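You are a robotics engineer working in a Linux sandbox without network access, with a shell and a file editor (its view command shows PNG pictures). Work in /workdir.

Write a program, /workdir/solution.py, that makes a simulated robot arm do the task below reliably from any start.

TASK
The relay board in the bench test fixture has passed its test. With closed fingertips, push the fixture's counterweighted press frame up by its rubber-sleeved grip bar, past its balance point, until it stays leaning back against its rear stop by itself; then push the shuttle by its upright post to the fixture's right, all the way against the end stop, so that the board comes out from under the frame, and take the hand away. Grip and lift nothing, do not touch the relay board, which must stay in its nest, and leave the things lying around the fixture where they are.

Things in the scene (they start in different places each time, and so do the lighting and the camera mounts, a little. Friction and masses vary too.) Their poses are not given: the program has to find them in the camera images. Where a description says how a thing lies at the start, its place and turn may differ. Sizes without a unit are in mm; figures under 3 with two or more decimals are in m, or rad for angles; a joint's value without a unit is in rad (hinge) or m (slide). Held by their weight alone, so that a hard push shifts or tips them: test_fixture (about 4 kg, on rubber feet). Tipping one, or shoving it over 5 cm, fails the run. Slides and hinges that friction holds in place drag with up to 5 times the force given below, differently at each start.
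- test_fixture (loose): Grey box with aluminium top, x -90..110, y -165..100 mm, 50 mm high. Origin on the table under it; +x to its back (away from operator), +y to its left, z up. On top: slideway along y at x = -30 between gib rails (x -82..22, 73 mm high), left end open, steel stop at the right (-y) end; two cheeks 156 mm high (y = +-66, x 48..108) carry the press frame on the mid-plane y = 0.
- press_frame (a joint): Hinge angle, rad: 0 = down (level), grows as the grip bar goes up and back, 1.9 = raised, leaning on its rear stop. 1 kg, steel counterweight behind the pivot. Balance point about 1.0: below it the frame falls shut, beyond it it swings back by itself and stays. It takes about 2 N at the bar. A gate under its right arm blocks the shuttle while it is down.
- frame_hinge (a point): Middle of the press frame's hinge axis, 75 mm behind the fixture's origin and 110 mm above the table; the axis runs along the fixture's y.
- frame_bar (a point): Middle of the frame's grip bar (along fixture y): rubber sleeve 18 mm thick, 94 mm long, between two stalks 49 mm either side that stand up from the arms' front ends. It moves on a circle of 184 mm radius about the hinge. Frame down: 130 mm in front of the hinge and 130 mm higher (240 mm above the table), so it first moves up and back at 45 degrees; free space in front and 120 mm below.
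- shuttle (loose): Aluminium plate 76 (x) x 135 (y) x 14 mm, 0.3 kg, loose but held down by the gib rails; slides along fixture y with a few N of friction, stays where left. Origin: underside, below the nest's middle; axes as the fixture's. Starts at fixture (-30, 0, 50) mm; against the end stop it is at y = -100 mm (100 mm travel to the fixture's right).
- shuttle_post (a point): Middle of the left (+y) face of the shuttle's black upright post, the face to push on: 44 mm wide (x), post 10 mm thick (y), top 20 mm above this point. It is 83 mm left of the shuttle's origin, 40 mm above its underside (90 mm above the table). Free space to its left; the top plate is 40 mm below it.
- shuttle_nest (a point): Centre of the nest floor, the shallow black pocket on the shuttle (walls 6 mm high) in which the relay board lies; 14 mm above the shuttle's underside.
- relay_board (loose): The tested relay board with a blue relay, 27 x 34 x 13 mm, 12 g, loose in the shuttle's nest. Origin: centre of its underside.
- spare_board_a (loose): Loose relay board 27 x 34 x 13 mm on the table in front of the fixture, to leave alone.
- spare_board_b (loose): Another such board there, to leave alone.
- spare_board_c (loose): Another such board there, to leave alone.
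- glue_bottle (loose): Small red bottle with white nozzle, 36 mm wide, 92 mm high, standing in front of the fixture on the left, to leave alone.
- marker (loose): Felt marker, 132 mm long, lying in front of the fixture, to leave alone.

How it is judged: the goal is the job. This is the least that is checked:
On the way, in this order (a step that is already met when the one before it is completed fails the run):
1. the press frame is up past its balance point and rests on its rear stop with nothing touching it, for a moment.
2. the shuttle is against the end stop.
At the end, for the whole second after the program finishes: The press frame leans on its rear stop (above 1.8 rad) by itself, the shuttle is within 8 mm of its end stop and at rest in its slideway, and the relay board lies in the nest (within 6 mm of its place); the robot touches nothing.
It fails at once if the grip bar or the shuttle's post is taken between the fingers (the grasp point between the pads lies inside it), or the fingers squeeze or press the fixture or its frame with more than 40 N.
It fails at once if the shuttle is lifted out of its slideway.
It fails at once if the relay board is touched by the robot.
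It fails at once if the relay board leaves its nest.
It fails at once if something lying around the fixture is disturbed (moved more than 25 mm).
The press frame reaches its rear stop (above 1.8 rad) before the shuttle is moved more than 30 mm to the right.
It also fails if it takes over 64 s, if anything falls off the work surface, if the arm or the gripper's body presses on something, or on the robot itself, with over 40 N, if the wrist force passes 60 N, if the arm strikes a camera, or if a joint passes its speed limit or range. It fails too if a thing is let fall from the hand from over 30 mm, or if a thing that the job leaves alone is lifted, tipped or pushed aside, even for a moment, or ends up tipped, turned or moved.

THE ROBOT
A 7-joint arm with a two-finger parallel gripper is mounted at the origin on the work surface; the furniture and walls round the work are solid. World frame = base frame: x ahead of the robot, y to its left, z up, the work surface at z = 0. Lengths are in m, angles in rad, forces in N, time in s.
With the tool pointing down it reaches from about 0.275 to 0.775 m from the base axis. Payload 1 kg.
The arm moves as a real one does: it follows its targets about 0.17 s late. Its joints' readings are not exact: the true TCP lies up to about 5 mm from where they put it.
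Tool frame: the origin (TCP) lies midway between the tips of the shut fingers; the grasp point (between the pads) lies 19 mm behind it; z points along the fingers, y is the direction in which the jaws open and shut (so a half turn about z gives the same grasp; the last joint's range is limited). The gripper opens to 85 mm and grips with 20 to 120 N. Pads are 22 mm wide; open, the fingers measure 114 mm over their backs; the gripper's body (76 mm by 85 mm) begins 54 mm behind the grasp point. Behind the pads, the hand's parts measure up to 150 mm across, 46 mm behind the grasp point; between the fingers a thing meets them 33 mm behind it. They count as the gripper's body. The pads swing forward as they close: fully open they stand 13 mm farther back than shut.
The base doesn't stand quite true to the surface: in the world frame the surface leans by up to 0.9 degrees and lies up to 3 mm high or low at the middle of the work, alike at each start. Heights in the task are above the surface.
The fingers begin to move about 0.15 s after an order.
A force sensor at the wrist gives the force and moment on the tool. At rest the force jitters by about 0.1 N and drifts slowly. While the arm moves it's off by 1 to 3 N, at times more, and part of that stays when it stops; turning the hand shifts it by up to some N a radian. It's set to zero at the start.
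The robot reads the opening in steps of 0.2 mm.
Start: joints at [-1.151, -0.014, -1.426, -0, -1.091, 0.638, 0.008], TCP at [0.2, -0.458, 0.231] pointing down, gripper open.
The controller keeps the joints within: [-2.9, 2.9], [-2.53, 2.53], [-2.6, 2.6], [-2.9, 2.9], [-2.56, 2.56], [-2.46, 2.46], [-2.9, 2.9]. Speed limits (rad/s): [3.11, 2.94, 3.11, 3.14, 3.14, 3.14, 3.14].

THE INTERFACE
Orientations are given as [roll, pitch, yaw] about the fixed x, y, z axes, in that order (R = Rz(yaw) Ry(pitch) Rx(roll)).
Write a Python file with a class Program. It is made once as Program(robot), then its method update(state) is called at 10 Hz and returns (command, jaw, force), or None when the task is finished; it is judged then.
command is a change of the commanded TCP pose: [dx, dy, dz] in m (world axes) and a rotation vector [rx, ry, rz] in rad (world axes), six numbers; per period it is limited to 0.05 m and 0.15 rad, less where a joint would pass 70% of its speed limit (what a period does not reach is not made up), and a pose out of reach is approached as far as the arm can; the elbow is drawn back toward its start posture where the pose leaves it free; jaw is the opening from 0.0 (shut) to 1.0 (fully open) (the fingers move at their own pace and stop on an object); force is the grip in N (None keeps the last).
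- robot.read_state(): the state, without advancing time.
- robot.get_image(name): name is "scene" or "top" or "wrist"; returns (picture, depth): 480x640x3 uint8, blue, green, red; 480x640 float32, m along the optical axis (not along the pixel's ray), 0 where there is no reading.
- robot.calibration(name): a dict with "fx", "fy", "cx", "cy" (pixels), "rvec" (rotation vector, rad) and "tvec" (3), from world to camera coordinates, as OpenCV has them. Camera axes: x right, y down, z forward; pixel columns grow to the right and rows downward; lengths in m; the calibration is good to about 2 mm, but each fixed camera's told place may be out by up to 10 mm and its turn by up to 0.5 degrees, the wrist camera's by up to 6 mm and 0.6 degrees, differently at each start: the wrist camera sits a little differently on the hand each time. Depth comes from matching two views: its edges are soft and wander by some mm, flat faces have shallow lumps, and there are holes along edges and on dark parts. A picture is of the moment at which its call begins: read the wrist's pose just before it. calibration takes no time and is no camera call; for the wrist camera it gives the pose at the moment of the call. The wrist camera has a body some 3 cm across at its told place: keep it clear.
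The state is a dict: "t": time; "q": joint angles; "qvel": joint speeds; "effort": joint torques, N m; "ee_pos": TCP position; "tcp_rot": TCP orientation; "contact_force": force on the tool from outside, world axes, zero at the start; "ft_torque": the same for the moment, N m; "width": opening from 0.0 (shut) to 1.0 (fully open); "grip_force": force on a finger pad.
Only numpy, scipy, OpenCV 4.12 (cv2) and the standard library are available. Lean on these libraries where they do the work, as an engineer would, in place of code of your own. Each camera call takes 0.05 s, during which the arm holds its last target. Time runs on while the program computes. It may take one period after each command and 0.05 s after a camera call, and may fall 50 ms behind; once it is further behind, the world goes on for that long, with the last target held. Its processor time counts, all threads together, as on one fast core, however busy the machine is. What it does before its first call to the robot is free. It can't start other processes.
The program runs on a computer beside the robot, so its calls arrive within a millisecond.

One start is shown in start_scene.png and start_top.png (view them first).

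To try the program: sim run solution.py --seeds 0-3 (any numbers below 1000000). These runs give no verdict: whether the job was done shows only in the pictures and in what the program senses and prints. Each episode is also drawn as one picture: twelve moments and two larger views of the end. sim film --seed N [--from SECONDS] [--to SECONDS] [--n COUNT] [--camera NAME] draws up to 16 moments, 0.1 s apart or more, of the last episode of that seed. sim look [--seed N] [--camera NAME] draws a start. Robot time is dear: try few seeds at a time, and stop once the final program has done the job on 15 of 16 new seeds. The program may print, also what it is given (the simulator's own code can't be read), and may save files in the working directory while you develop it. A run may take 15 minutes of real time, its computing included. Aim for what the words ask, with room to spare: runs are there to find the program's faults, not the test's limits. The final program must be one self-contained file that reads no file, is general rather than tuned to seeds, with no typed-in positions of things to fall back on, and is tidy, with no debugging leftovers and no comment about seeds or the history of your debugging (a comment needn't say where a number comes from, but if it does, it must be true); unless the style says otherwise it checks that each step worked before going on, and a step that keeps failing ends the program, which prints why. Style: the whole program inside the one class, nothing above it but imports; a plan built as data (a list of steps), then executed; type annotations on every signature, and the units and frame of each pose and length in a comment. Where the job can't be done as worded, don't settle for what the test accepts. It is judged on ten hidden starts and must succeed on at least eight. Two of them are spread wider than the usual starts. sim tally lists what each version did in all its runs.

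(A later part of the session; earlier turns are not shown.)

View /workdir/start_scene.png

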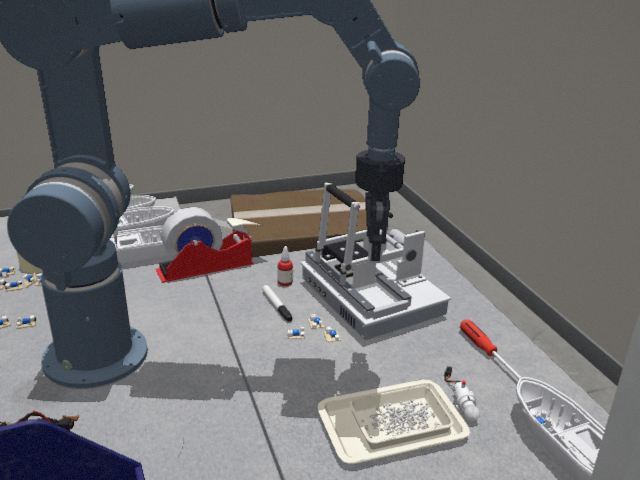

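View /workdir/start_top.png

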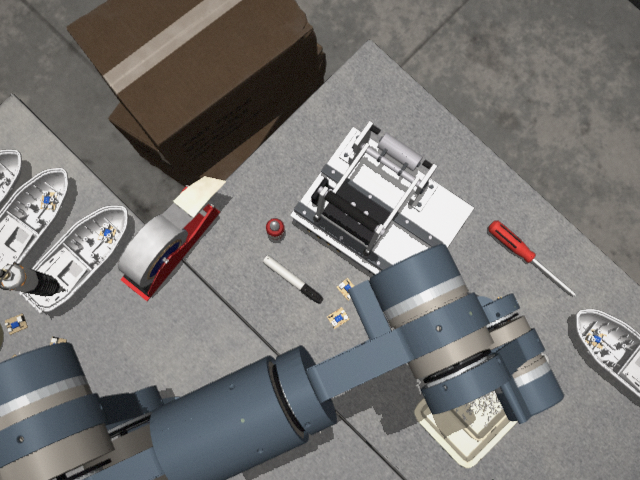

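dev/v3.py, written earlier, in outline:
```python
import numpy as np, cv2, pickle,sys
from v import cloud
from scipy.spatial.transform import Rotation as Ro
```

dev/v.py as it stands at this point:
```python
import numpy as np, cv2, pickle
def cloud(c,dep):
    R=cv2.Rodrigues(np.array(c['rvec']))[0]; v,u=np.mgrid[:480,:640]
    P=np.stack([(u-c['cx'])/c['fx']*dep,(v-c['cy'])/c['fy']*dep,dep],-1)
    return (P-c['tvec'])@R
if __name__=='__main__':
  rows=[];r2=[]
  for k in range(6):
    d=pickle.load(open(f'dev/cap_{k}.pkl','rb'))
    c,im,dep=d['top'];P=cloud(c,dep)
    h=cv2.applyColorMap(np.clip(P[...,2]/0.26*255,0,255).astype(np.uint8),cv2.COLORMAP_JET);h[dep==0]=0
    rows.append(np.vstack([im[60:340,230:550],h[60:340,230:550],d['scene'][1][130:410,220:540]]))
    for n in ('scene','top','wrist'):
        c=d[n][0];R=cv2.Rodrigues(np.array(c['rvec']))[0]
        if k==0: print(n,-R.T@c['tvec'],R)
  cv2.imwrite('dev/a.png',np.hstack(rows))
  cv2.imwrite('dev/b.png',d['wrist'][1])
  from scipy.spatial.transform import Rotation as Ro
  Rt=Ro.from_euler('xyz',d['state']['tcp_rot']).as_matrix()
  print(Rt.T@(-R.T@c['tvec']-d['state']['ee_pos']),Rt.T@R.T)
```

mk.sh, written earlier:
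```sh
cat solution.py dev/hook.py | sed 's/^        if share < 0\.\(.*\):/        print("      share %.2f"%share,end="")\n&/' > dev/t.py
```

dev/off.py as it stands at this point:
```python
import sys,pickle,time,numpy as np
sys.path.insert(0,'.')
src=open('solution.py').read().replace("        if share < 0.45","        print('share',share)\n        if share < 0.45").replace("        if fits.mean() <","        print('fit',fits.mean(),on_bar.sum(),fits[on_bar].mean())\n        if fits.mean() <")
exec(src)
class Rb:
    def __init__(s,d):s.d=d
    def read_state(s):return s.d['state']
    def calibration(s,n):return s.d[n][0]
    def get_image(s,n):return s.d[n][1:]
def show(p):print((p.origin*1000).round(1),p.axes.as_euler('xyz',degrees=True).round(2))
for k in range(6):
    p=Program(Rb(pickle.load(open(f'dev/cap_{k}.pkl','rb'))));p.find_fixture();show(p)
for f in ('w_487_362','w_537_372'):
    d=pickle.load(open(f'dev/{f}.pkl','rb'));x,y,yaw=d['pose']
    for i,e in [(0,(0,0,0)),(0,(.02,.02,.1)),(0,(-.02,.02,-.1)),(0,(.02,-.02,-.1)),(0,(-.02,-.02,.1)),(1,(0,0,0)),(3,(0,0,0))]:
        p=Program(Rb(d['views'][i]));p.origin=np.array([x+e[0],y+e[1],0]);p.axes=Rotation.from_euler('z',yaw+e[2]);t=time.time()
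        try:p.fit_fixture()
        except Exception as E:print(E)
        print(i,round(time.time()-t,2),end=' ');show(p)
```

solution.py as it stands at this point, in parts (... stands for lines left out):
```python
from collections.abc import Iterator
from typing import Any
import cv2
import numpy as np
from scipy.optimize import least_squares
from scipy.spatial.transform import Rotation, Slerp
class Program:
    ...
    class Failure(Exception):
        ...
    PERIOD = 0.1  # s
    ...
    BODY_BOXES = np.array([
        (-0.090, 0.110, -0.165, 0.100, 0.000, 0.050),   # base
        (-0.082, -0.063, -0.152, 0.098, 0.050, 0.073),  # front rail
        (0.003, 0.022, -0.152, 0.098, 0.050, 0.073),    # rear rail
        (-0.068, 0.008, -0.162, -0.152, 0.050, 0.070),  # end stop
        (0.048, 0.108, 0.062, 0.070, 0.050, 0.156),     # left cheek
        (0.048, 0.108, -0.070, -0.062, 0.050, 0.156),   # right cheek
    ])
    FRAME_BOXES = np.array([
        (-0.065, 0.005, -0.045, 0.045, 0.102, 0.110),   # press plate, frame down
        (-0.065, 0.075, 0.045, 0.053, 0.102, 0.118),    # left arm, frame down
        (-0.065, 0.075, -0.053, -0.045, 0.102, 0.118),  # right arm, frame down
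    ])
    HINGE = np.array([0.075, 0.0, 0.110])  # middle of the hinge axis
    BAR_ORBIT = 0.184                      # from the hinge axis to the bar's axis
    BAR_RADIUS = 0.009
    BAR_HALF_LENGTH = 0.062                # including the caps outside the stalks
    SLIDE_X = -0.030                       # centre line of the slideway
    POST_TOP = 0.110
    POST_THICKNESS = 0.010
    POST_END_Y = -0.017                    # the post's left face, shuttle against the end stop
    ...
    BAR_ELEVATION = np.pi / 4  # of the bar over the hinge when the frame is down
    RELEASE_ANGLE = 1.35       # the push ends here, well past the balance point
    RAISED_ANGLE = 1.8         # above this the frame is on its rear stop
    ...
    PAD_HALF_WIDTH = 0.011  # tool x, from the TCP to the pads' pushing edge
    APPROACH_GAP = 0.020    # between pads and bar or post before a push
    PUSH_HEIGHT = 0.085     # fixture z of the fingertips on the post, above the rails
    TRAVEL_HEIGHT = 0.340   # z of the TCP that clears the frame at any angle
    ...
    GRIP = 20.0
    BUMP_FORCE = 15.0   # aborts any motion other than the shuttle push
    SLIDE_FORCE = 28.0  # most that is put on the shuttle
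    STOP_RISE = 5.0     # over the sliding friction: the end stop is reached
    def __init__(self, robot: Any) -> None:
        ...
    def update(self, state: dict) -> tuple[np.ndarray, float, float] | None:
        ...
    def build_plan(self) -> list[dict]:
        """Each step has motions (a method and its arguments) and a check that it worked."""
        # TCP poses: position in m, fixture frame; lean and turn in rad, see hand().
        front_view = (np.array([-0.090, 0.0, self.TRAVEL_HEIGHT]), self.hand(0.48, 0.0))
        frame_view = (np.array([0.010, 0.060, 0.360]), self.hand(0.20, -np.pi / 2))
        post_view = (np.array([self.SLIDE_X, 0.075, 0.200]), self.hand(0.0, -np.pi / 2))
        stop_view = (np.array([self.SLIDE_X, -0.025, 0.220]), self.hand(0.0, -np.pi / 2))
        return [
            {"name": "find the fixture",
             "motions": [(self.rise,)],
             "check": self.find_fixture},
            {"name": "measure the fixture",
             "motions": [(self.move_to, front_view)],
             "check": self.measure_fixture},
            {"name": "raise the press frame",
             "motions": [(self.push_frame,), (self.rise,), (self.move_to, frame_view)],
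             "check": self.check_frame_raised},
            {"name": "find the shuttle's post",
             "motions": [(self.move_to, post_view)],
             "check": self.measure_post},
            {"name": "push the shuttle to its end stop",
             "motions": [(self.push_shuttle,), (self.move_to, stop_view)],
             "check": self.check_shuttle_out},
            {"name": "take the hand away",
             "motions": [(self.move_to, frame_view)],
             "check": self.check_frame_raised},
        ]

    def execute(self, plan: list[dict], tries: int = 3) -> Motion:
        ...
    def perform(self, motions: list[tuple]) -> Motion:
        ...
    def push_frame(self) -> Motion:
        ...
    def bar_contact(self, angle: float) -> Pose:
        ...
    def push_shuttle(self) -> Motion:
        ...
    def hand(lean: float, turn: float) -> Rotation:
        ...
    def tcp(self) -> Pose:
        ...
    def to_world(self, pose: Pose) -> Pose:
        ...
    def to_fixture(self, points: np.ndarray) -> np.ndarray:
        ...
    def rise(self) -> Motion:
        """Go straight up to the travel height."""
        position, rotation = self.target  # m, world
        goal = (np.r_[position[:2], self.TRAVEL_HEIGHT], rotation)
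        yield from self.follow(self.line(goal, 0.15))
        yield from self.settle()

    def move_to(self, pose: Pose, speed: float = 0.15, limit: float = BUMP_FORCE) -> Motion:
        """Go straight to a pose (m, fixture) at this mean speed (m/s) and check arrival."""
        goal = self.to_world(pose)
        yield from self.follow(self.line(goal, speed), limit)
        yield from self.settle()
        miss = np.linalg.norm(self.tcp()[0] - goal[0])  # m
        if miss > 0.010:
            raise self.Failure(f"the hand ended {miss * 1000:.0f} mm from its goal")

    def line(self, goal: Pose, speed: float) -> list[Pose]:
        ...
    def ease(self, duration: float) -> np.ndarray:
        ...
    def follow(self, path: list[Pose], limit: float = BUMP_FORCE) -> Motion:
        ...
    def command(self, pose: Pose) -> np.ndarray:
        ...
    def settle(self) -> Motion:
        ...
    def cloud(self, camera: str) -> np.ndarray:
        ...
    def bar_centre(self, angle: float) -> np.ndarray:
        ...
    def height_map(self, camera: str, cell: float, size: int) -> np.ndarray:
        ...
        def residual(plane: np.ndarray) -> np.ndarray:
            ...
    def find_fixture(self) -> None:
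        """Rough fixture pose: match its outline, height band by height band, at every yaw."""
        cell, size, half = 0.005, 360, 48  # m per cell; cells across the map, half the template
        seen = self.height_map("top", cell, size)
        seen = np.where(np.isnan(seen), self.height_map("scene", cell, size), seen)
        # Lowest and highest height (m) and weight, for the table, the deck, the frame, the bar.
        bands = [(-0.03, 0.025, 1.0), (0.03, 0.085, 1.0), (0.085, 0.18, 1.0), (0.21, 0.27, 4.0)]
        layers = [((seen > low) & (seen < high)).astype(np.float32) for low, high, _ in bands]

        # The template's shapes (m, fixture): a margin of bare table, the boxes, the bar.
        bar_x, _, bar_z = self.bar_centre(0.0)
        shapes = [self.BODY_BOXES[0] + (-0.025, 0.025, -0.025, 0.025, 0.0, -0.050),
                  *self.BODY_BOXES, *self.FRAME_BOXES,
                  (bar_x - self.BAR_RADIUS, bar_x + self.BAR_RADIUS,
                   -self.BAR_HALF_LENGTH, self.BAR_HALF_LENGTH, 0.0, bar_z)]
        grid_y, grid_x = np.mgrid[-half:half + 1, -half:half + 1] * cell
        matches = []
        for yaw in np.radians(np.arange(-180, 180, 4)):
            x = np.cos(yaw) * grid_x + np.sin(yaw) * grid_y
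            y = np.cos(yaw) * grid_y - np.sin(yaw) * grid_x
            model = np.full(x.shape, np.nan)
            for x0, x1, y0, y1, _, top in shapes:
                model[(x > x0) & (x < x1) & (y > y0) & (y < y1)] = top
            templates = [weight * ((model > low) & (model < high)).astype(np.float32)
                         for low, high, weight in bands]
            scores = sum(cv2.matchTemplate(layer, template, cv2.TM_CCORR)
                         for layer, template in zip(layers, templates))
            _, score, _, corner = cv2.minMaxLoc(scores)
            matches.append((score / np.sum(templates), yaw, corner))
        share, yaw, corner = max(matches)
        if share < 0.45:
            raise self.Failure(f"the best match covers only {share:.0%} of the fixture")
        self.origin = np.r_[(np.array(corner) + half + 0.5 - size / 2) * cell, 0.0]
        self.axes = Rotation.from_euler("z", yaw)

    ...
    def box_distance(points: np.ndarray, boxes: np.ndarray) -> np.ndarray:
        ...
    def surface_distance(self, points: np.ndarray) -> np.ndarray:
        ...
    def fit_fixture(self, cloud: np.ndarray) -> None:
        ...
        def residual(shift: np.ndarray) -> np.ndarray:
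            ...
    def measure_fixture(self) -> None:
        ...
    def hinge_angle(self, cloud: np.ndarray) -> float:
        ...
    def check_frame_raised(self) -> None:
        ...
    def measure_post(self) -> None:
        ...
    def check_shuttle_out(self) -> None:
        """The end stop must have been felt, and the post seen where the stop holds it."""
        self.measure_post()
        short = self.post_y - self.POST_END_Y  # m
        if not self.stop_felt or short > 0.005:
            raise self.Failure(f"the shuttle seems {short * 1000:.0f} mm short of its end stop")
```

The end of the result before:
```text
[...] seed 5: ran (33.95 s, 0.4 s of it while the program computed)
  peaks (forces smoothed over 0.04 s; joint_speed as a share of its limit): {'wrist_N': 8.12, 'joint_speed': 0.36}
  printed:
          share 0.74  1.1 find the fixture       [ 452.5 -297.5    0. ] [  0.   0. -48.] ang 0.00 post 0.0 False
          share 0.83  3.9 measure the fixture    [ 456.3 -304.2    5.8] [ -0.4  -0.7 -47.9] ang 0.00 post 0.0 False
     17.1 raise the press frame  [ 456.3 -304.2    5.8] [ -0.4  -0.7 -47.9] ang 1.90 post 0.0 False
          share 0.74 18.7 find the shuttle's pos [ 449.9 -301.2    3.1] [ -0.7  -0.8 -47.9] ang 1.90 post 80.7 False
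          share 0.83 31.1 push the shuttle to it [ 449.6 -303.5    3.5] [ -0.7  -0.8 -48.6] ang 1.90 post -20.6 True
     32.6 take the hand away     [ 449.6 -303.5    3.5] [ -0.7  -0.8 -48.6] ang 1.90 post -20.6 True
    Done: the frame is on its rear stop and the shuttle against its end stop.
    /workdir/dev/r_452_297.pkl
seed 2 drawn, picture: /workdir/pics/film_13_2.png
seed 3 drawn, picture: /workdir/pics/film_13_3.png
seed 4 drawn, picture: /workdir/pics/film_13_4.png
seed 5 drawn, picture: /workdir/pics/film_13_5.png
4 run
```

```bash
cd /workdir; sed -i 's/short > 0.005/short > 0.003/' solution.py; cat > dev/audit.py <<'E'
import sys,glob;sys.path.insert(0,'dev')
from v3 import *
T=[]
for f in sys.argv[1:]:
    d=pickle.load(open(f,'rb'));L=d['log'];m=[t for _,t in d['marks']];F=L[:,7:10];t=L[:,0]
    fr=(t>m[1])&(t<m[2]);sh=(t>m[3])&(t<m[4]);low=sh&(L[:,3]<.09);mid=low&(L[:,2]>.015)&(L[:,2]<.06)
    late=fr&(L[:,1]>.11)
    out=[]
    for v in d['views'][-3:-1]:
        c,im,dep=v['wrist'];Q=Ro.from_rotvec(d['ax']).inv().apply(cloud(c,dep).reshape(-1,3)-d['o']);C=im.reshape(-1,3).astype(int)
        s=(abs(Q[:,0]+.03)<.03)&(Q[:,2]>.06)&(Q[:,2]<.085)
        b=s&(C[:,0]>C[:,2]+50);p=(abs(Q[:,0]+.03)<.03)&(abs(Q[:,2]-.11)<.005)
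        out.append(((np.median(Q[b],0)-np.median(Q[p],0))*1000).round(1))
    im=d['views'][-2]['wrist'][1];T.append(cv2.resize(im[:330,100:540],None,fx=.9,fy=.9))
    print(f[4:],'frame %.1f late %.1f slide %.1f stop %.1f ystop %.1f'%(np.linalg.norm(F[fr],axis=1).max(),np.linalg.norm(F[late],axis=1).max(),np.median(F[mid,1])-F[low,1][0],F[sh,1].max(),L[low,2].min()*1000),'relay-post',*out,'qmax',abs(L[:,10:]).max(0).round(1))
while len(T)%4:T.append(T[0]*0)
cv2.imwrite('dev/a.png',np.vstack([np.hstack(T[i:i+4]) for i in range(0,len(T),4)]))
E
python3 dev/audit.py dev/r_537_372.pkl dev/r_422_317.pkl dev/r_487_387.pkl dev/r_452_297.pkl
cat > dev/off2.py <<'E'
import sys;sys.path.insert(0,'dev')
src=open('dev/off.py').read().split('for k in range')[0];exec(src)
from v import cloud
for k in (0,2,4):
  for cut in (None,.0,-.08,-.25):
    d=pickle.load(open(f'dev/cap_{k}.pkl','rb'));p=Program(Rb(d))
    if cut is None: p.find_fixture();o,ax=p.origin,p.axes;show(p);continue
    c,im,dep=d['top'];Q=ax.inv().apply(cloud(c,dep).reshape(-1,3)-o).reshape(480,640,3)
    dep[(Q[...,1]<-cut)&(Q[...,1]>-.3)&(abs(Q[...,0])<.2)]=0
    try:p.find_fixture();show(p)
    except Exception as e:print(e)
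E
python3 dev/off2.py
```

View /workdir/dev/a.png

```text
r_537_372.pkl frame 4.3 late 2.0 slide 1.2 stop 7.3 ystop -13.9 relay-post [  3.2 -76.7 -36. ] [  1.  -76.7 -35.9] qmax [1.2 0.7 1.9 0.3 1.1 1.2 2.1]
r_422_317.pkl frame 3.5 late 2.1 slide 1.1 stop 7.1 ystop -9.7 relay-post [  3.2 -76.2 -35.7] [  4.  -76.4 -35.5] qmax [1.2 0.9 2.1 0.2 1.3 0.8 1.9]
r_487_387.pkl frame 3.9 late 2.1 slide 0.8 stop 7.3 ystop -9.1 relay-post [  1.2 -76.2 -35.8] [  2.8 -76.6 -35.8] qmax [1.2 0.7 1.9 0.3 1.1 1.1 2. ]
r_452_297.pkl frame 4.3 late 2.0 slide 0.6 stop 8.3 ystop -5.9 relay-post [  3.4 -76.  -35.9] [  4.3 -76.3 -35.7] qmax [1.2 0.7 2.1 0.3 1.2 0.9 2.1]
share 0.7186312
[ 537.5 -372.5    0. ] [  0.   0. -52.]
share 0.54731905
[ 537.5 -367.5    0. ] [  0.   0. -56.]
share 0.4897541
[ 512.5 -367.5    0. ] [  0.   0. -48.]
share 0.47527072
[ 497.5 -447.5    0. ] [   0.    0. -144.]
share 0.74209595
[ 422.5 -317.5    0. ] [  0.   0. -44.]
share 0.68911004
[ 417.5 -312.5    0. ] [  0.   0. -44.]
share 0.62177986
[ 412.5 -307.5    0. ] [  0.   0. -44.]
share 0.538169
[ 407.5 -312.5    0. ] [  0.   0. -40.]
share 0.7399824
[ 492.5 -382.5    0. ] [  0.   0. -52.]
share 0.6329336
[ 492.5 -382.5    0. ] [  0.   0. -52.]
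share 0.52968705
[ 487.5 -377.5    0. ] [  0.   0. -52.]
share 0.5057068
[ 462.5 -462.5    0. ] [   0.    0. -144.]
```

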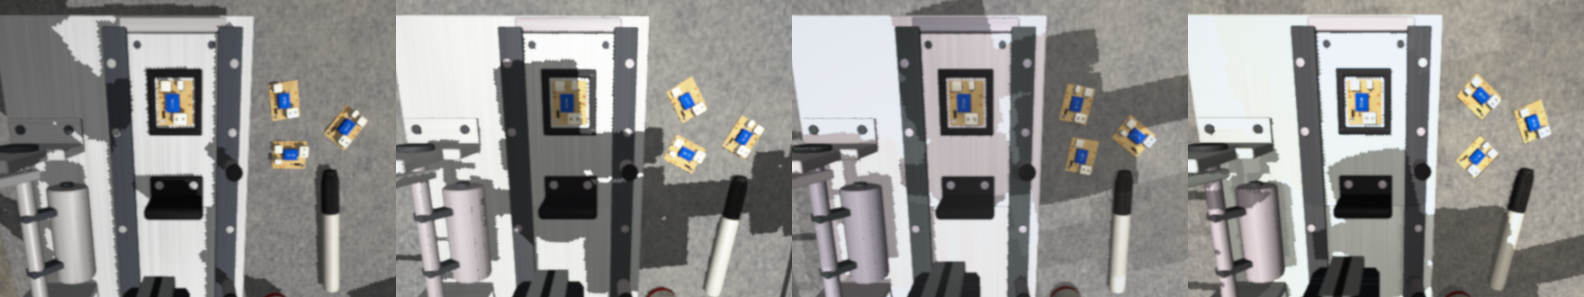

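```bash
cd /workdir; cat > dev/ed2.py <<'E'
s=open('solution.py').read()
def rep(a,b):
    global s
    assert s.count(a)==1,a
    s=s.replace(a,b)
rep("[(self.rise,)],","[(self.rise,), (self.swing_to, aside)],")
rep('''0.220]), self.hand(0.0, -np.pi / 2))
''','''0.220]), self.hand(0.0, -np.pi / 2))
        aside = -1.4  # rad from world x: bearing at which the arm leaves the top view free
''')
rep('''    def move_to(''','''    def swing_to(self, bearing: float) -> Motion:
        """Turn the hand about the base axis to this bearing (rad from world x)."""
        position, rotation = self.target  # m, world
        turn = Rotation.from_euler("z", bearing - np.arctan2(position[1], position[0]))
        yield from self.follow(self.line((turn.apply(position), turn * rotation), 0.15))
        yield from self.settle()

    def move_to(''')
rep("share < 0.45","share < 0.55")
open('solution.py','w').write(s)
E
python3 dev/ed2.py; sh dev/mk.sh
cat solution.py dev/hook.py - > dev/f.py <<'E'
_Q=Program
class Program(_Q):
    n=0;k=0
    def push_frame(s):
        s.n+=1
        if s.n==1:
            p,r=s.bar_contact(0)
            yield from s.move_to((p-r.apply([.02,0,.06]),r))
            yield from s.move_to((p-r.apply([.02,0,0]),r))
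            yield from s.move_to((p,r),.02)
            yield from s.follow([s.to_world(s.bar_contact(a)) for a in .4*s.ease(1.5)])
            raise s.Failure('injected bump')
        yield from super().push_frame()
    def push_shuttle(s):
        s.k+=1
        if s.k==1: s.POST_END_Y=.025
        yield from super().push_shuttle()
        s.POST_END_Y=-.017
E
sim run dev/f.py --seeds 6
```

```text
seed 6: ran (56.53 s, 0.23 s of it while the program computed)
  peaks (forces smoothed over 0.04 s; joint_speed as a share of its limit): {'wrist_N': 7.22, 'joint_speed': 0.36}
  printed:
      2.3 find the fixture       [ 397.5 -272.5    0. ] [  0.   0. -48.] ang 0.00 post 0.0 False
      5.5 measure the fixture    [ 395.  -273.1    9.4] [ -0.4  -0.5 -45.7] ang 0.00 post 0.0 False
    raise the press frame: try 1 failed: injected bump
     27.9 raise the press frame  [ 395.  -273.1    9.4] [ -0.4  -0.5 -45.7] ang 1.89 post 0.0 False
     29.5 find the shuttle's pos [ 397.3 -273.8    9.9] [ -0.5  -0.9 -46. ] ang 1.89 post 81.4 False
     43.6 push the shuttle to it [ 397.6 -276.3   10.5] [ -0.6  -1.  -46.5] ang 1.89 post 5.4 False
    push the shuttle to its end stop: try 1 failed: the shuttle seems 22 mm short of its end stop
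     53.6 push the shuttle to it [ 397.3 -276.8   10.5] [ -0.6  -1.  -46.5] ang 1.89 post -19.3 True
     55.2 take the hand away     [ 397.3 -276.8   10.5] [ -0.6  -1.  -46.5] ang 1.90 post -19.3 True
    Done: the frame is on its rear stop and the shuttle against its end stop.
    /workdir/dev/r_397_272.pkl
seed 6 drawn, picture: /workdir/pics/film_14_6.png
1 run
```

View /workdir/pics/film_14_6.png

```bash
cd /workdir; cat solution.py; awk 'length>100' solution.py
```

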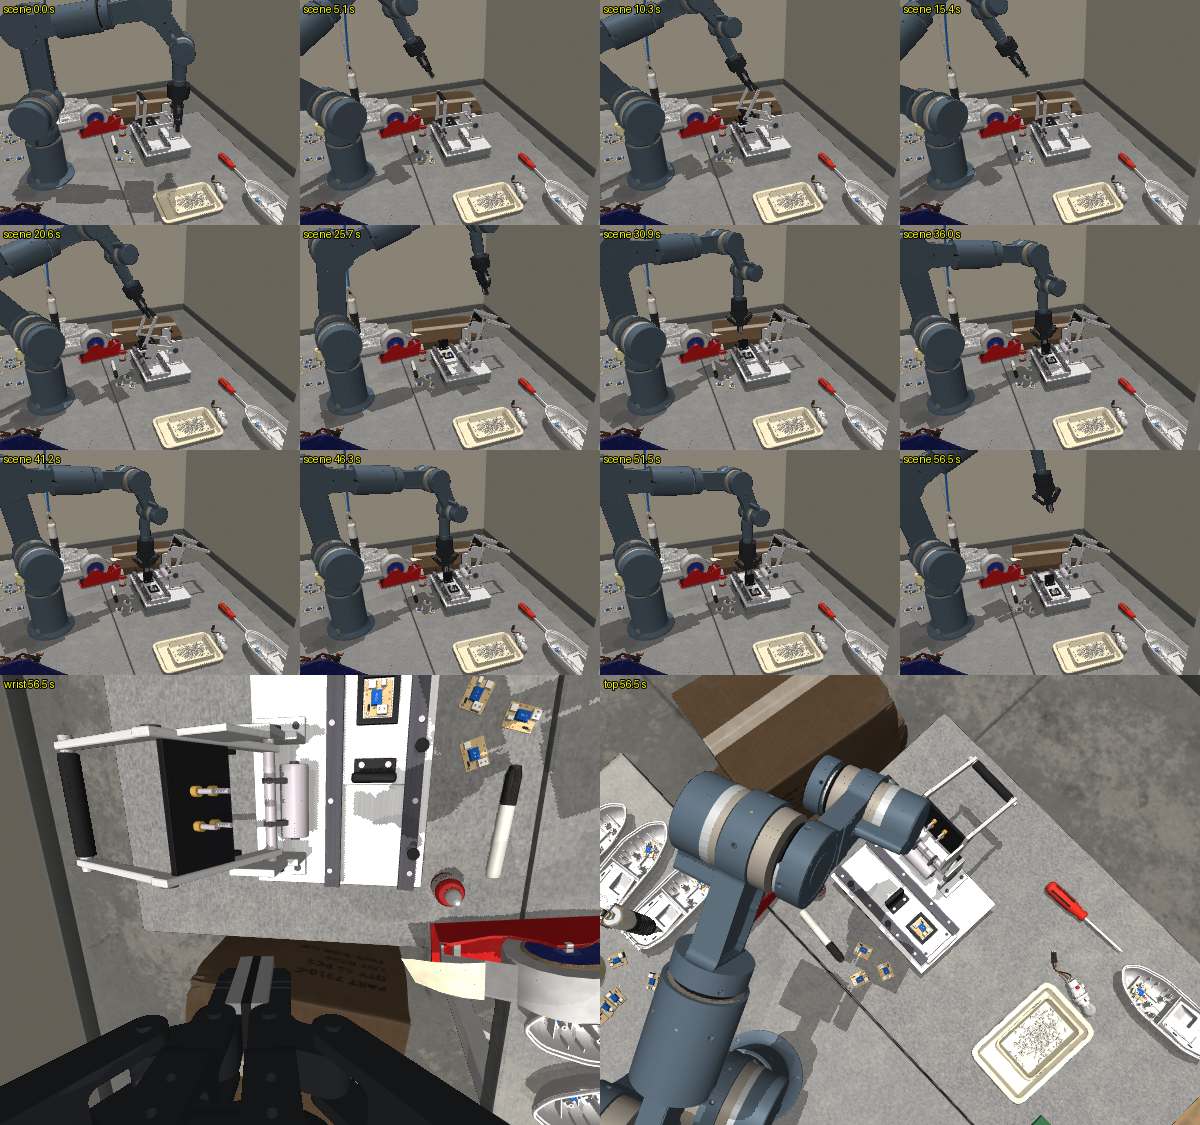

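```text
from collections.abc import Iterator
from typing import Any

import cv2
import numpy as np
from scipy.optimize import least_squares
from scipy.spatial.transform import Rotation, Slerp


class Program:
    """Raise the test fixture's press frame, then slide its shuttle to the end stop.

    Units are m, rad, N and s throughout. Frames:
      world    the robot's base frame;
      fixture  origin on the table under the fixture, +x to its back, +y to its left, z up;
      tool     origin between the fingertips, z along the fingers, wrist camera on the +x side.
    """

    Pose = tuple[np.ndarray, Rotation]  # TCP position (m) and orientation
    Motion = Iterator[np.ndarray]       # one pose change (m, rad, world axes) per period

    class Failure(Exception):
        """A step did not work; the message says why."""

    PERIOD = 0.1  # s

    # Fixture geometry: m, fixture frame. Boxes are (x0, x1, y0, y1, z0, z1).
    BODY_BOXES = np.array([
        (-0.090, 0.110, -0.165, 0.100, 0.000, 0.050),   # base
        (-0.082, -0.063, -0.152, 0.098, 0.050, 0.073),  # front rail
        (0.003, 0.022, -0.152, 0.098, 0.050, 0.073),    # rear rail
        (-0.068, 0.008, -0.162, -0.152, 0.050, 0.070),  # end stop
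        (0.048, 0.108, 0.062, 0.070, 0.050, 0.156),     # left cheek
        (0.048, 0.108, -0.070, -0.062, 0.050, 0.156),   # right cheek
    ])
    FRAME_BOXES = np.array([
        (-0.065, 0.005, -0.045, 0.045, 0.102, 0.110),   # press plate, frame down
        (-0.065, 0.075, 0.045, 0.053, 0.102, 0.118),    # left arm, frame down
        (-0.065, 0.075, -0.053, -0.045, 0.102, 0.118),  # right arm, frame down
    ])
    HINGE = np.array([0.075, 0.0, 0.110])  # middle of the hinge axis
    BAR_ORBIT = 0.184                      # from the hinge axis to the bar's axis
    BAR_RADIUS = 0.009
    BAR_HALF_LENGTH = 0.062                # including the caps outside the stalks
    SLIDE_X = -0.030                       # centre line of the slideway
    POST_TOP = 0.110
    POST_THICKNESS = 0.010
    POST_END_Y = -0.017                    # the post's left face, shuttle against the end stop

    # Hinge angles, rad.
    BAR_ELEVATION = np.pi / 4  # of the bar over the hinge when the frame is down
    RELEASE_ANGLE = 1.35       # the push ends here, well past the balance point
    RAISED_ANGLE = 1.8         # above this the frame is on its rear stop

    # Hand, m.
    PAD_HALF_WIDTH = 0.011  # tool x, from the TCP to the pads' pushing edge
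    APPROACH_GAP = 0.020    # between pads and bar or post before a push
    PUSH_HEIGHT = 0.085     # fixture z of the fingertips on the post, above the rails
    TRAVEL_HEIGHT = 0.340   # z of the TCP that clears the frame at any angle

    # Forces, N.
    GRIP = 20.0
    BUMP_FORCE = 15.0   # aborts any motion other than the shuttle push
    SLIDE_FORCE = 28.0  # most that is put on the shuttle
    STOP_RISE = 5.0     # over the sliding friction: the end stop is reached

    def __init__(self, robot: Any) -> None:
        self.robot = robot
        self.state: dict = robot.read_state()
        self.target = self.tcp()             # commanded TCP pose, world
        self.trail: list[Program.Pose] = []  # poses commanded in the current try, world
        self.origin = np.zeros(3)            # fixture origin, m, world; set by find_fixture
        self.axes = Rotation.identity()      # fixture to world; set by find_fixture
        self.frame_angle = 0.0               # rad; the frame starts down
        self.post_y = 0.0                    # m, fixture, left face; set by measure_post
        self.sliding: list[float] = []       # N, resistance while the shuttle slides freely
        self.stop_felt = False
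        self.runner = self.execute(self.build_plan())

    def update(self, state: dict) -> tuple[np.ndarray, float, float] | None:
        self.state = state
        command = next(self.runner, None)
        return None if command is None else (command, 0.0, self.GRIP)

    # ---------------------------------------------------------------- plan

    def build_plan(self) -> list[dict]:
        """Each step has motions (a method and its arguments) and a check that it worked."""
        # TCP poses: position in m, fixture frame; lean and turn in rad, see hand().
        front_view = (np.array([-0.090, 0.0, self.TRAVEL_HEIGHT]), self.hand(0.48, 0.0))
        frame_view = (np.array([0.010, 0.060, 0.360]), self.hand(0.20, -np.pi / 2))
        post_view = (np.array([self.SLIDE_X, 0.075, 0.200]), self.hand(0.0, -np.pi / 2))
        stop_view = (np.array([self.SLIDE_X, -0.025, 0.220]), self.hand(0.0, -np.pi / 2))
        aside = -1.4  # rad from world x: bearing at which the arm leaves the top view free
        return [
            {"name": "find the fixture",
             "motions": [(self.rise,), (self.swing_to, aside)],
             "check": self.find_fixture},
            {"name": "measure the fixture",
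             "motions": [(self.move_to, front_view)],
             "check": self.measure_fixture},
            {"name": "raise the press frame",
             "motions": [(self.push_frame,), (self.rise,), (self.move_to, frame_view)],
             "check": self.check_frame_raised},
            {"name": "find the shuttle's post",
             "motions": [(self.move_to, post_view)],
             "check": self.measure_post},
            {"name": "push the shuttle to its end stop",
             "motions": [(self.push_shuttle,), (self.move_to, stop_view)],
             "check": self.check_shuttle_out},
            {"name": "take the hand away",
             "motions": [(self.move_to, frame_view)],
             "check": self.check_frame_raised},
        ]

    def execute(self, plan: list[dict], tries: int = 3) -> Motion:
        """Run the steps in order; a step that fails every try ends the program."""
        for step in plan:
            for attempt in range(1, tries + 1):
                try:
                    yield from self.perform(step["motions"])
                    step["check"]()
                    break
                except self.Failure as reason:
                    print(f"{step['name']}: try {attempt} failed: {reason}")
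            else:
                print(f"Stopped: could not {step['name']}.")
                return
        print("Done: the frame is on its rear stop and the shuttle against its end stop.")

    def perform(self, motions: list[tuple]) -> Motion:
        """Run a step's motions; if one fails, back out the way the hand came."""
        self.trail = [self.target]
        try:
            for method, *arguments in motions:
                yield from method(*arguments)
        except self.Failure:
            for pose in self.trail[::-1]:
                yield self.command(pose)
            yield from self.settle()
            raise

    # -------------------------------------------------------------- pushes

    def push_frame(self) -> Motion:
        """Carry the bar along its circle on the edge of the shut pads until it swings away."""
        start = self.frame_angle
        end = min(max(self.RELEASE_ANGLE, start + 0.3), self.RAISED_ANGLE)
        position, rotation = self.bar_contact(start)
        entry = position - rotation.apply([self.APPROACH_GAP, 0.0, 0.0])  # m, fixture
        outside = entry - rotation.apply([0.0, 0.0, 0.060])               # m, fixture
        yield from self.move_to((np.r_[outside[:2], self.TRAVEL_HEIGHT], rotation))
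        yield from self.move_to((outside, rotation))
        yield from self.move_to((entry, rotation), 0.08)
        yield from self.move_to((position, rotation), 0.02)
        angles = start + (end - start) * self.ease((end - start) / 0.25)  # 0.25 rad/s
        yield from self.follow([self.to_world(self.bar_contact(angle)) for angle in angles])
        yield from self.settle()

    def bar_contact(self, angle: float) -> Pose:
        """TCP pose (m, fixture) at which the pads touch the bar at this hinge angle (rad)."""
        rotation = self.hand(np.interp(angle, [0.0, self.RELEASE_ANGLE], [0.52, 0.22]), 0.0)
        # The tips reach this far (m) past the bar's axis. Beyond the balance point they
        # draw back, so that the press plate clears them as it swings up.
        overlap = np.interp(angle, [0.0, 1.1, self.RELEASE_ANGLE], [0.020, 0.015, 0.002])
        offset = [-self.BAR_RADIUS - self.PAD_HALF_WIDTH, 0.0, overlap]  # m, tool
        return self.bar_centre(angle) + rotation.apply(offset), rotation

    def push_shuttle(self) -> Motion:
        """Come down left of the post and push it along the slideway until the stop is felt."""
        rotation = self.hand(0.0, -np.pi / 2)
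        # Fixture y of the TCP (m): beside the post, at the stop, and where it starts to creep.
        beside = self.post_y + self.PAD_HALF_WIDTH + self.APPROACH_GAP
        at_stop = self.POST_END_Y + self.PAD_HALF_WIDTH
        creep_from = at_stop + 0.015
        yield from self.move_to((np.array([self.SLIDE_X, beside, self.POST_TOP + 0.030]), rotation))
        yield from self.move_to((np.array([self.SLIDE_X, beside, self.PUSH_HEIGHT]), rotation), 0.06)

        self.stop_felt = False
        left = self.axes.apply([0.0, 1.0, 0.0])  # world
        rest_force = self.state["contact_force"]
        y = beside
        while y > at_stop - 0.020:
            force = self.state["contact_force"] - rest_force  # N, world
            pushed = beside - self.APPROACH_GAP - y           # m
            if y < creep_from:
                if force @ left > np.median(self.sliding[-15:] or [0.0]) + self.STOP_RISE:
                    self.stop_felt = True
                    break
            elif pushed > 0.010:
                self.sliding.append(force @ left)
            if np.linalg.norm(force) > self.SLIDE_FORCE:
                raise self.Failure("the shuttle is jammed")
            speed = min(np.interp(pushed, [0.005, 0.020], [0.015, 0.030]),
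                        np.interp(y - creep_from, [0.0, 0.015], [0.006, 0.030]))  # m/s
            y -= speed * self.PERIOD
            pose = self.to_world((np.array([self.SLIDE_X, y, self.PUSH_HEIGHT]), rotation))
            self.trail.append(pose)
            yield self.command(pose)

        clear = y + self.APPROACH_GAP  # m, fixture y
        yield from self.move_to((np.array([self.SLIDE_X, clear, self.PUSH_HEIGHT]), rotation), 0.04,
                                self.SLIDE_FORCE + self.BUMP_FORCE)
        yield from self.move_to((np.array([self.SLIDE_X, clear, self.POST_TOP + 0.030]), rotation))

    # -------------------------------------------------------------- motion

    @staticmethod
    def hand(lean: float, turn: float) -> Rotation:
        """Tool orientation, fixture frame: fingers down, camera side turned from +x by
        `turn` (rad), then the fingertips swung toward +x by `lean` (rad)."""
        return Rotation.from_euler("xzy", [np.pi, turn, -lean])

    def tcp(self) -> Pose:
        """Measured TCP pose (m, world)."""
        return np.array(self.state["ee_pos"]), Rotation.from_euler("xyz", self.state["tcp_rot"])

    def to_world(self, pose: Pose) -> Pose:
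        """A pose (m, fixture) in the world frame."""
        return self.origin + self.axes.apply(pose[0]), self.axes * pose[1]

    def to_fixture(self, points: np.ndarray) -> np.ndarray:
        """Points (m, world) in the fixture frame."""
        return self.axes.apply(points - self.origin, inverse=True)

    def rise(self) -> Motion:
        """Go straight up to the travel height."""
        position, rotation = self.target  # m, world
        goal = (np.r_[position[:2], self.TRAVEL_HEIGHT], rotation)
        yield from self.follow(self.line(goal, 0.15))
        yield from self.settle()

    def swing_to(self, bearing: float) -> Motion:
        """Turn the hand about the base axis to this bearing (rad from world x)."""
        position, rotation = self.target  # m, world
        turn = Rotation.from_euler("z", bearing - np.arctan2(position[1], position[0]))
        yield from self.follow(self.line((turn.apply(position), turn * rotation), 0.15))
        yield from self.settle()

    def move_to(self, pose: Pose, speed: float = 0.15, limit: float = BUMP_FORCE) -> Motion:
        """Go straight to a pose (m, fixture) at this mean speed (m/s) and check arrival."""
        goal = self.to_world(pose)
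        yield from self.follow(self.line(goal, speed), limit)
        yield from self.settle()
        miss = np.linalg.norm(self.tcp()[0] - goal[0])  # m
        if miss > 0.010:
            raise self.Failure(f"the hand ended {miss * 1000:.0f} mm from its goal")

    def line(self, goal: Pose, speed: float) -> list[Pose]:
        """One pose (m, world) per period from the commanded pose to the goal."""
        position, rotation = self.target
        turn_time = (goal[1] * rotation.inv()).magnitude() / 0.7  # 0.7 rad/s
        shares = self.ease(max(np.linalg.norm(goal[0] - position) / speed, turn_time))
        turn = Slerp([0.0, 1.0], Rotation.concatenate([rotation, goal[1]]))
        return [(position + share * (goal[0] - position), turn(share)) for share in shares]

    def ease(self, duration: float) -> np.ndarray:
        """Progress up to 1, one value per period, that starts and stops smoothly."""
        count = max(int(np.ceil(duration / self.PERIOD)), 4)
        return (1.0 - np.cos(np.pi * np.arange(1, count + 1) / count)) / 2.0

    def follow(self, path: list[Pose], limit: float = BUMP_FORCE) -> Motion:
        """Command the poses (m, world) in turn; fail if the wrist force changes by `limit`."""
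        rest_force = self.state["contact_force"]
        for pose in path:
            force = np.linalg.norm(self.state["contact_force"] - rest_force)
            if force > limit:
                raise self.Failure(f"the hand met {force:.0f} N on its way")
            self.trail.append(pose)
            yield self.command(pose)

    def command(self, pose: Pose) -> np.ndarray:
        """Make a pose (m, world) the commanded one and return the change."""
        position, rotation = self.target
        self.target = pose
        return np.r_[pose[0] - position, (pose[1] * rotation.inv()).as_rotvec()]

    def settle(self) -> Motion:
        """Wait for the arm to stop, then take its pose as the commanded one."""
        for period in range(12):
            if period >= 3 and np.abs(self.state["qvel"]).max() < 0.02:
                break
            yield np.zeros(6)
        self.target = self.tcp()

    # ---------------------------------------------------------- perception

    def cloud(self, camera: str) -> np.ndarray:
        """Depth points of one picture (m, world), without the hand in the wrist view."""
        calibration = self.robot.calibration(camera)
        depth = self.robot.get_image(camera)[1]
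        rows, columns = np.nonzero(depth > 0.18)  # m; the fingertips are nearer than this
        rays = np.c_[(columns - calibration["cx"]) / calibration["fx"],
                     (rows - calibration["cy"]) / calibration["fy"], np.ones(len(rows))]
        points = rays * depth[rows, columns, None] - np.ravel(calibration["tvec"])
        return Rotation.from_rotvec(np.ravel(calibration["rvec"])).apply(points, inverse=True)

    def bar_centre(self, angle: float) -> np.ndarray:
        """Middle of the grip bar (m, fixture) at this hinge angle (rad)."""
        elevation = self.BAR_ELEVATION + angle
        return self.HINGE + self.BAR_ORBIT * np.array([-np.cos(elevation), 0.0, np.sin(elevation)])

    def height_map(self, camera: str, cell: float, size: int) -> np.ndarray:
        """Heights over the table (m; NaN if unseen) on a world grid centred on the base."""
        points = self.cloud(camera)
        table = points[(np.abs(points[:, 2]) < 0.03) & (np.hypot(*points[:, :2].T) < 0.8)][::20]
        if len(table) < 100:
            raise self.Failure(f"the {camera} camera does not see the table")
        design = np.c_[table[:, :2], np.ones(len(table))]

        def residual(plane: np.ndarray) -> np.ndarray:
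            return design @ plane - table[:, 2]

        plane = least_squares(residual, [0.0, 0.0, np.median(table[:, 2])],
                              loss="cauchy", f_scale=0.002).x
        heights = points[:, 2] - points[:, :2] @ plane[:2] - plane[2]
        cells = np.floor(points[:, :2] / cell + size / 2).astype(int)
        keep = (heights < 0.28) & ((cells >= 0) & (cells < size)).all(axis=1)  # not the arm
        grid = np.full((size, size), np.nan)
        np.fmax.at(grid, (cells[keep, 1], cells[keep, 0]), heights[keep])
        return grid

    def find_fixture(self) -> None:
        """Rough fixture pose: match its outline, height band by height band, at every yaw."""
        cell, size, half = 0.005, 360, 48  # m per cell; cells across the map, half the template
        seen = self.height_map("top", cell, size)
        seen = np.where(np.isnan(seen), self.height_map("scene", cell, size), seen)
        # Lowest and highest height (m) and weight, for the table, the deck, the frame, the bar.
        bands = [(-0.03, 0.025, 1.0), (0.03, 0.085, 1.0), (0.085, 0.18, 1.0), (0.21, 0.27, 4.0)]
        layers = [((seen > low) & (seen < high)).astype(np.float32) for low, high, _ in bands]

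        # The template's shapes (m, fixture): a margin of bare table, the boxes, the bar.
        bar_x, _, bar_z = self.bar_centre(0.0)
        shapes = [self.BODY_BOXES[0] + (-0.025, 0.025, -0.025, 0.025, 0.0, -0.050),
                  *self.BODY_BOXES, *self.FRAME_BOXES,
                  (bar_x - self.BAR_RADIUS, bar_x + self.BAR_RADIUS,
                   -self.BAR_HALF_LENGTH, self.BAR_HALF_LENGTH, 0.0, bar_z)]
        grid_y, grid_x = np.mgrid[-half:half + 1, -half:half + 1] * cell
        matches = []
        for yaw in np.radians(np.arange(-180, 180, 4)):
            x = np.cos(yaw) * grid_x + np.sin(yaw) * grid_y
            y = np.cos(yaw) * grid_y - np.sin(yaw) * grid_x
            model = np.full(x.shape, np.nan)
            for x0, x1, y0, y1, _, top in shapes:
                model[(x > x0) & (x < x1) & (y > y0) & (y < y1)] = top
            templates = [weight * ((model > low) & (model < high)).astype(np.float32)
                         for low, high, weight in bands]
            scores = sum(cv2.matchTemplate(layer, template, cv2.TM_CCORR)
                         for layer, template in zip(layers, templates))
            _, score, _, corner = cv2.minMaxLoc(scores)
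            matches.append((score / np.sum(templates), yaw, corner))
        share, yaw, corner = max(matches)
        if share < 0.55:
            raise self.Failure(f"the best match covers only {share:.0%} of the fixture")
        self.origin = np.r_[(np.array(corner) + half + 0.5 - size / 2) * cell, 0.0]
        self.axes = Rotation.from_euler("z", yaw)

    @staticmethod
    def box_distance(points: np.ndarray, boxes: np.ndarray) -> np.ndarray:
        """Signed distance (m) of each point to the nearest box, both in the same frame."""
        beyond = np.maximum(boxes[:, 0::2] - points[:, None], points[:, None] - boxes[:, 1::2])
        outside = np.linalg.norm(np.maximum(beyond, 0.0), axis=2)
        return (outside + np.minimum(beyond.max(axis=2), 0.0)).min(axis=1)

    def surface_distance(self, points: np.ndarray) -> np.ndarray:
        """Signed distance (m) of points (m, fixture) to the table, the fixture and its frame."""
        swing = Rotation.from_euler("y", self.frame_angle)
        lowered = swing.apply(points - self.HINGE, inverse=True) + self.HINGE
        from_bar = np.abs(lowered - self.bar_centre(0.0))
        from_bar[:, 1] = np.maximum(from_bar[:, 1] - self.BAR_HALF_LENGTH + self.BAR_RADIUS, 0.0)
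        return np.min([points[:, 2],
                       self.box_distance(points, self.BODY_BOXES),
                       self.box_distance(lowered, self.FRAME_BOXES),
                       np.linalg.norm(from_bar, axis=1) - self.BAR_RADIUS], axis=0)

    def fit_fixture(self, cloud: np.ndarray) -> None:
        """Refine the fixture pose by fitting its shape to depth points (m, world)."""
        points = self.to_fixture(cloud)
        near = ((points > (-0.13, -0.20, -0.03)) & (points < (0.14, 0.14, 0.28))).all(axis=1)
        # The shuttle, which is not in the shape, may be anywhere in this box (m, fixture).
        shuttle = self.box_distance(points, np.array([(-0.060, 0.0, -0.148, 0.090, 0.056, 0.098)]))
        points = points[near & (shuttle > 0.0)]
        if len(points) < 5000:
            raise self.Failure("the wrist camera does not see the fixture")
        points = np.random.default_rng(0).choice(points, 4000, replace=False)

        def residual(shift: np.ndarray) -> np.ndarray:
            turn = Rotation.from_rotvec(shift[3:])
            return self.surface_distance(turn.apply(points - shift[:3], inverse=True))

        shift = np.zeros(6)  # m and rotation vector, in the fixture frame known so far
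        for scale in (0.010, 0.002):  # m
            shift = least_squares(residual, shift, loss="cauchy", f_scale=scale,
                                  x_scale=[1, 1, 1, 8, 8, 8], ftol=1e-4, max_nfev=25).x
        share = np.mean(np.abs(residual(shift)) < 0.004)
        if share < 0.6:
            raise self.Failure(f"only {share:.0%} of the wrist picture fits the fixture")
        self.origin, self.axes = self.to_world((shift[:3], Rotation.from_rotvec(shift[3:])))

    def measure_fixture(self) -> None:
        """Fit the fixture from close by and confirm that the bar is where the fit puts it."""
        cloud = self.cloud("wrist")
        self.fit_fixture(cloud)
        angle = self.hinge_angle(cloud)
        if abs(angle) > 0.1:
            raise self.Failure(f"the frame seems to be at {angle:.2f} rad, not down")

    def hinge_angle(self, cloud: np.ndarray) -> float:
        """The frame's angle (rad), from where wrist depth points (m, world) show the bar."""
        points = self.to_fixture(cloud) - self.HINGE  # m, fixture axes, from the hinge
        x, y, z = points.T
        bar = (np.abs(y) < 0.035) & (z > 0.03) & (np.abs(np.hypot(x, z) - self.BAR_ORBIT) < 0.018)
        if bar.sum() < 100:
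            raise self.Failure("the grip bar is not in sight")
        # The camera sees the bar's near side: its axis lies a little farther along the ray.
        calibration = self.robot.calibration("wrist")
        eye = -Rotation.from_rotvec(np.ravel(calibration["rvec"])).apply(
            np.ravel(calibration["tvec"]), inverse=True)  # m, world
        surface = np.median(points[bar], axis=0)
        ray = surface + self.HINGE - self.to_fixture(eye)
        axis = surface + 0.8 * self.BAR_RADIUS * ray / np.linalg.norm(ray)
        return float(np.arctan2(axis[2], -axis[0]) - self.BAR_ELEVATION)

    def check_frame_raised(self) -> None:
        """With the hand clear of it, the frame must be leaning on its rear stop."""
        self.frame_angle = max(self.hinge_angle(self.cloud("wrist")), 0.0)
        if self.frame_angle < self.RAISED_ANGLE:
            raise self.Failure(f"the frame stands at {self.frame_angle:.2f} rad")

    def measure_post(self) -> None:
        """Find the post's top, the only thing that high over the slideway with the frame up.
        The fixture is fitted to the same picture, so the camera's own error drops out."""
        cloud = self.cloud("wrist")
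        self.fit_fixture(cloud)
        x, y, z = self.to_fixture(cloud).T  # m, fixture
        top = ((np.abs(x - self.SLIDE_X) < 0.020) & (y > -0.06) & (y < 0.12)
               & (np.abs(z - self.POST_TOP) < 0.012))
        if top.sum() < 50:
            raise self.Failure("the shuttle's post is not in sight")
        top &= z > np.percentile(z[top], 80) - 0.003
        self.post_y = np.median(y[top]) + self.POST_THICKNESS / 2

    def check_shuttle_out(self) -> None:
        """The end stop must have been felt, and the post seen where the stop holds it."""
        self.measure_post()
        short = self.post_y - self.POST_END_Y  # m
        if not self.stop_felt or short > 0.003:
            raise self.Failure(f"the shuttle seems {short * 1000:.0f} mm short of its end stop")
        yield from self.move_to((np.array([self.SLIDE_X, beside, self.PUSH_HEIGHT]), rotation), 0.06)
```

```bash
cd /workdir; cat > dev/v5.py <<'E'
import sys;sys.path.insert(0,'dev')
from v3 import *
d=pickle.load(open('dev/r_397_272.pkl','rb'));Q=[];C=[]
for v in d['views'][3:5]:
    c,im,dep=v['wrist'];P=cloud(c,dep);m=dep>0.18
    Q.append(Ro.from_rotvec(d['ax']).inv().apply(P[m]-d['o']));C.append(im[m])
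Q=np.vstack(Q);C=np.vstack(C);m=(Q[:,0]>-.1)&(Q[:,0]<.04)
A=plot(Q[m],C[m],1,2,(0,.32,0,.24),2500);m=Q[:,2]>.03
B=plot(Q[m],C[m],0,1,(-.24,.08,.04,.28),2500)
cv2.imwrite('dev/a.png',np.hstack([A,B]))
v=d['views'][0];c,im,dep=v['top'];P=cloud(c,dep)[250:320,:70].reshape(-1,3);P=P[(P[:,2]>.18)&(P[:,2]<1.3)]
print(np.percentile(P,[2,25,50,75,98],axis=0).round(3))
for f in ('397_272','537_372','487_387'):
  L=pickle.load(open(f'dev/r_{f}.pkl','rb'))['log'];print(L[:,10:].min(0).round(2),L[:,10:].max(0).round(2))
E
python3 dev/v5.py
```

View /workdir/dev/a.png

```text
[[0.268 0.172 0.183]
 [0.273 0.177 0.219]
 [0.278 0.181 0.262]
 [0.284 0.189 0.298]
 [0.293 0.22  0.331]]
[-1.39 -0.99 -2.21 -0.31 -1.4   0.08  0.01] [-0.16  0.16 -1.08  0.02 -0.93  0.84  2.04]
[-1.15 -0.4  -1.86 -0.31 -1.13  0.17  0.01] [-0.32  0.74 -0.44  0.01 -0.56  1.17  2.05]
[-1.15 -0.46 -1.9  -0.26 -1.13  0.15  0.01] [-0.4   0.7  -0.49  0.   -0.6   1.13  2.  ]
```

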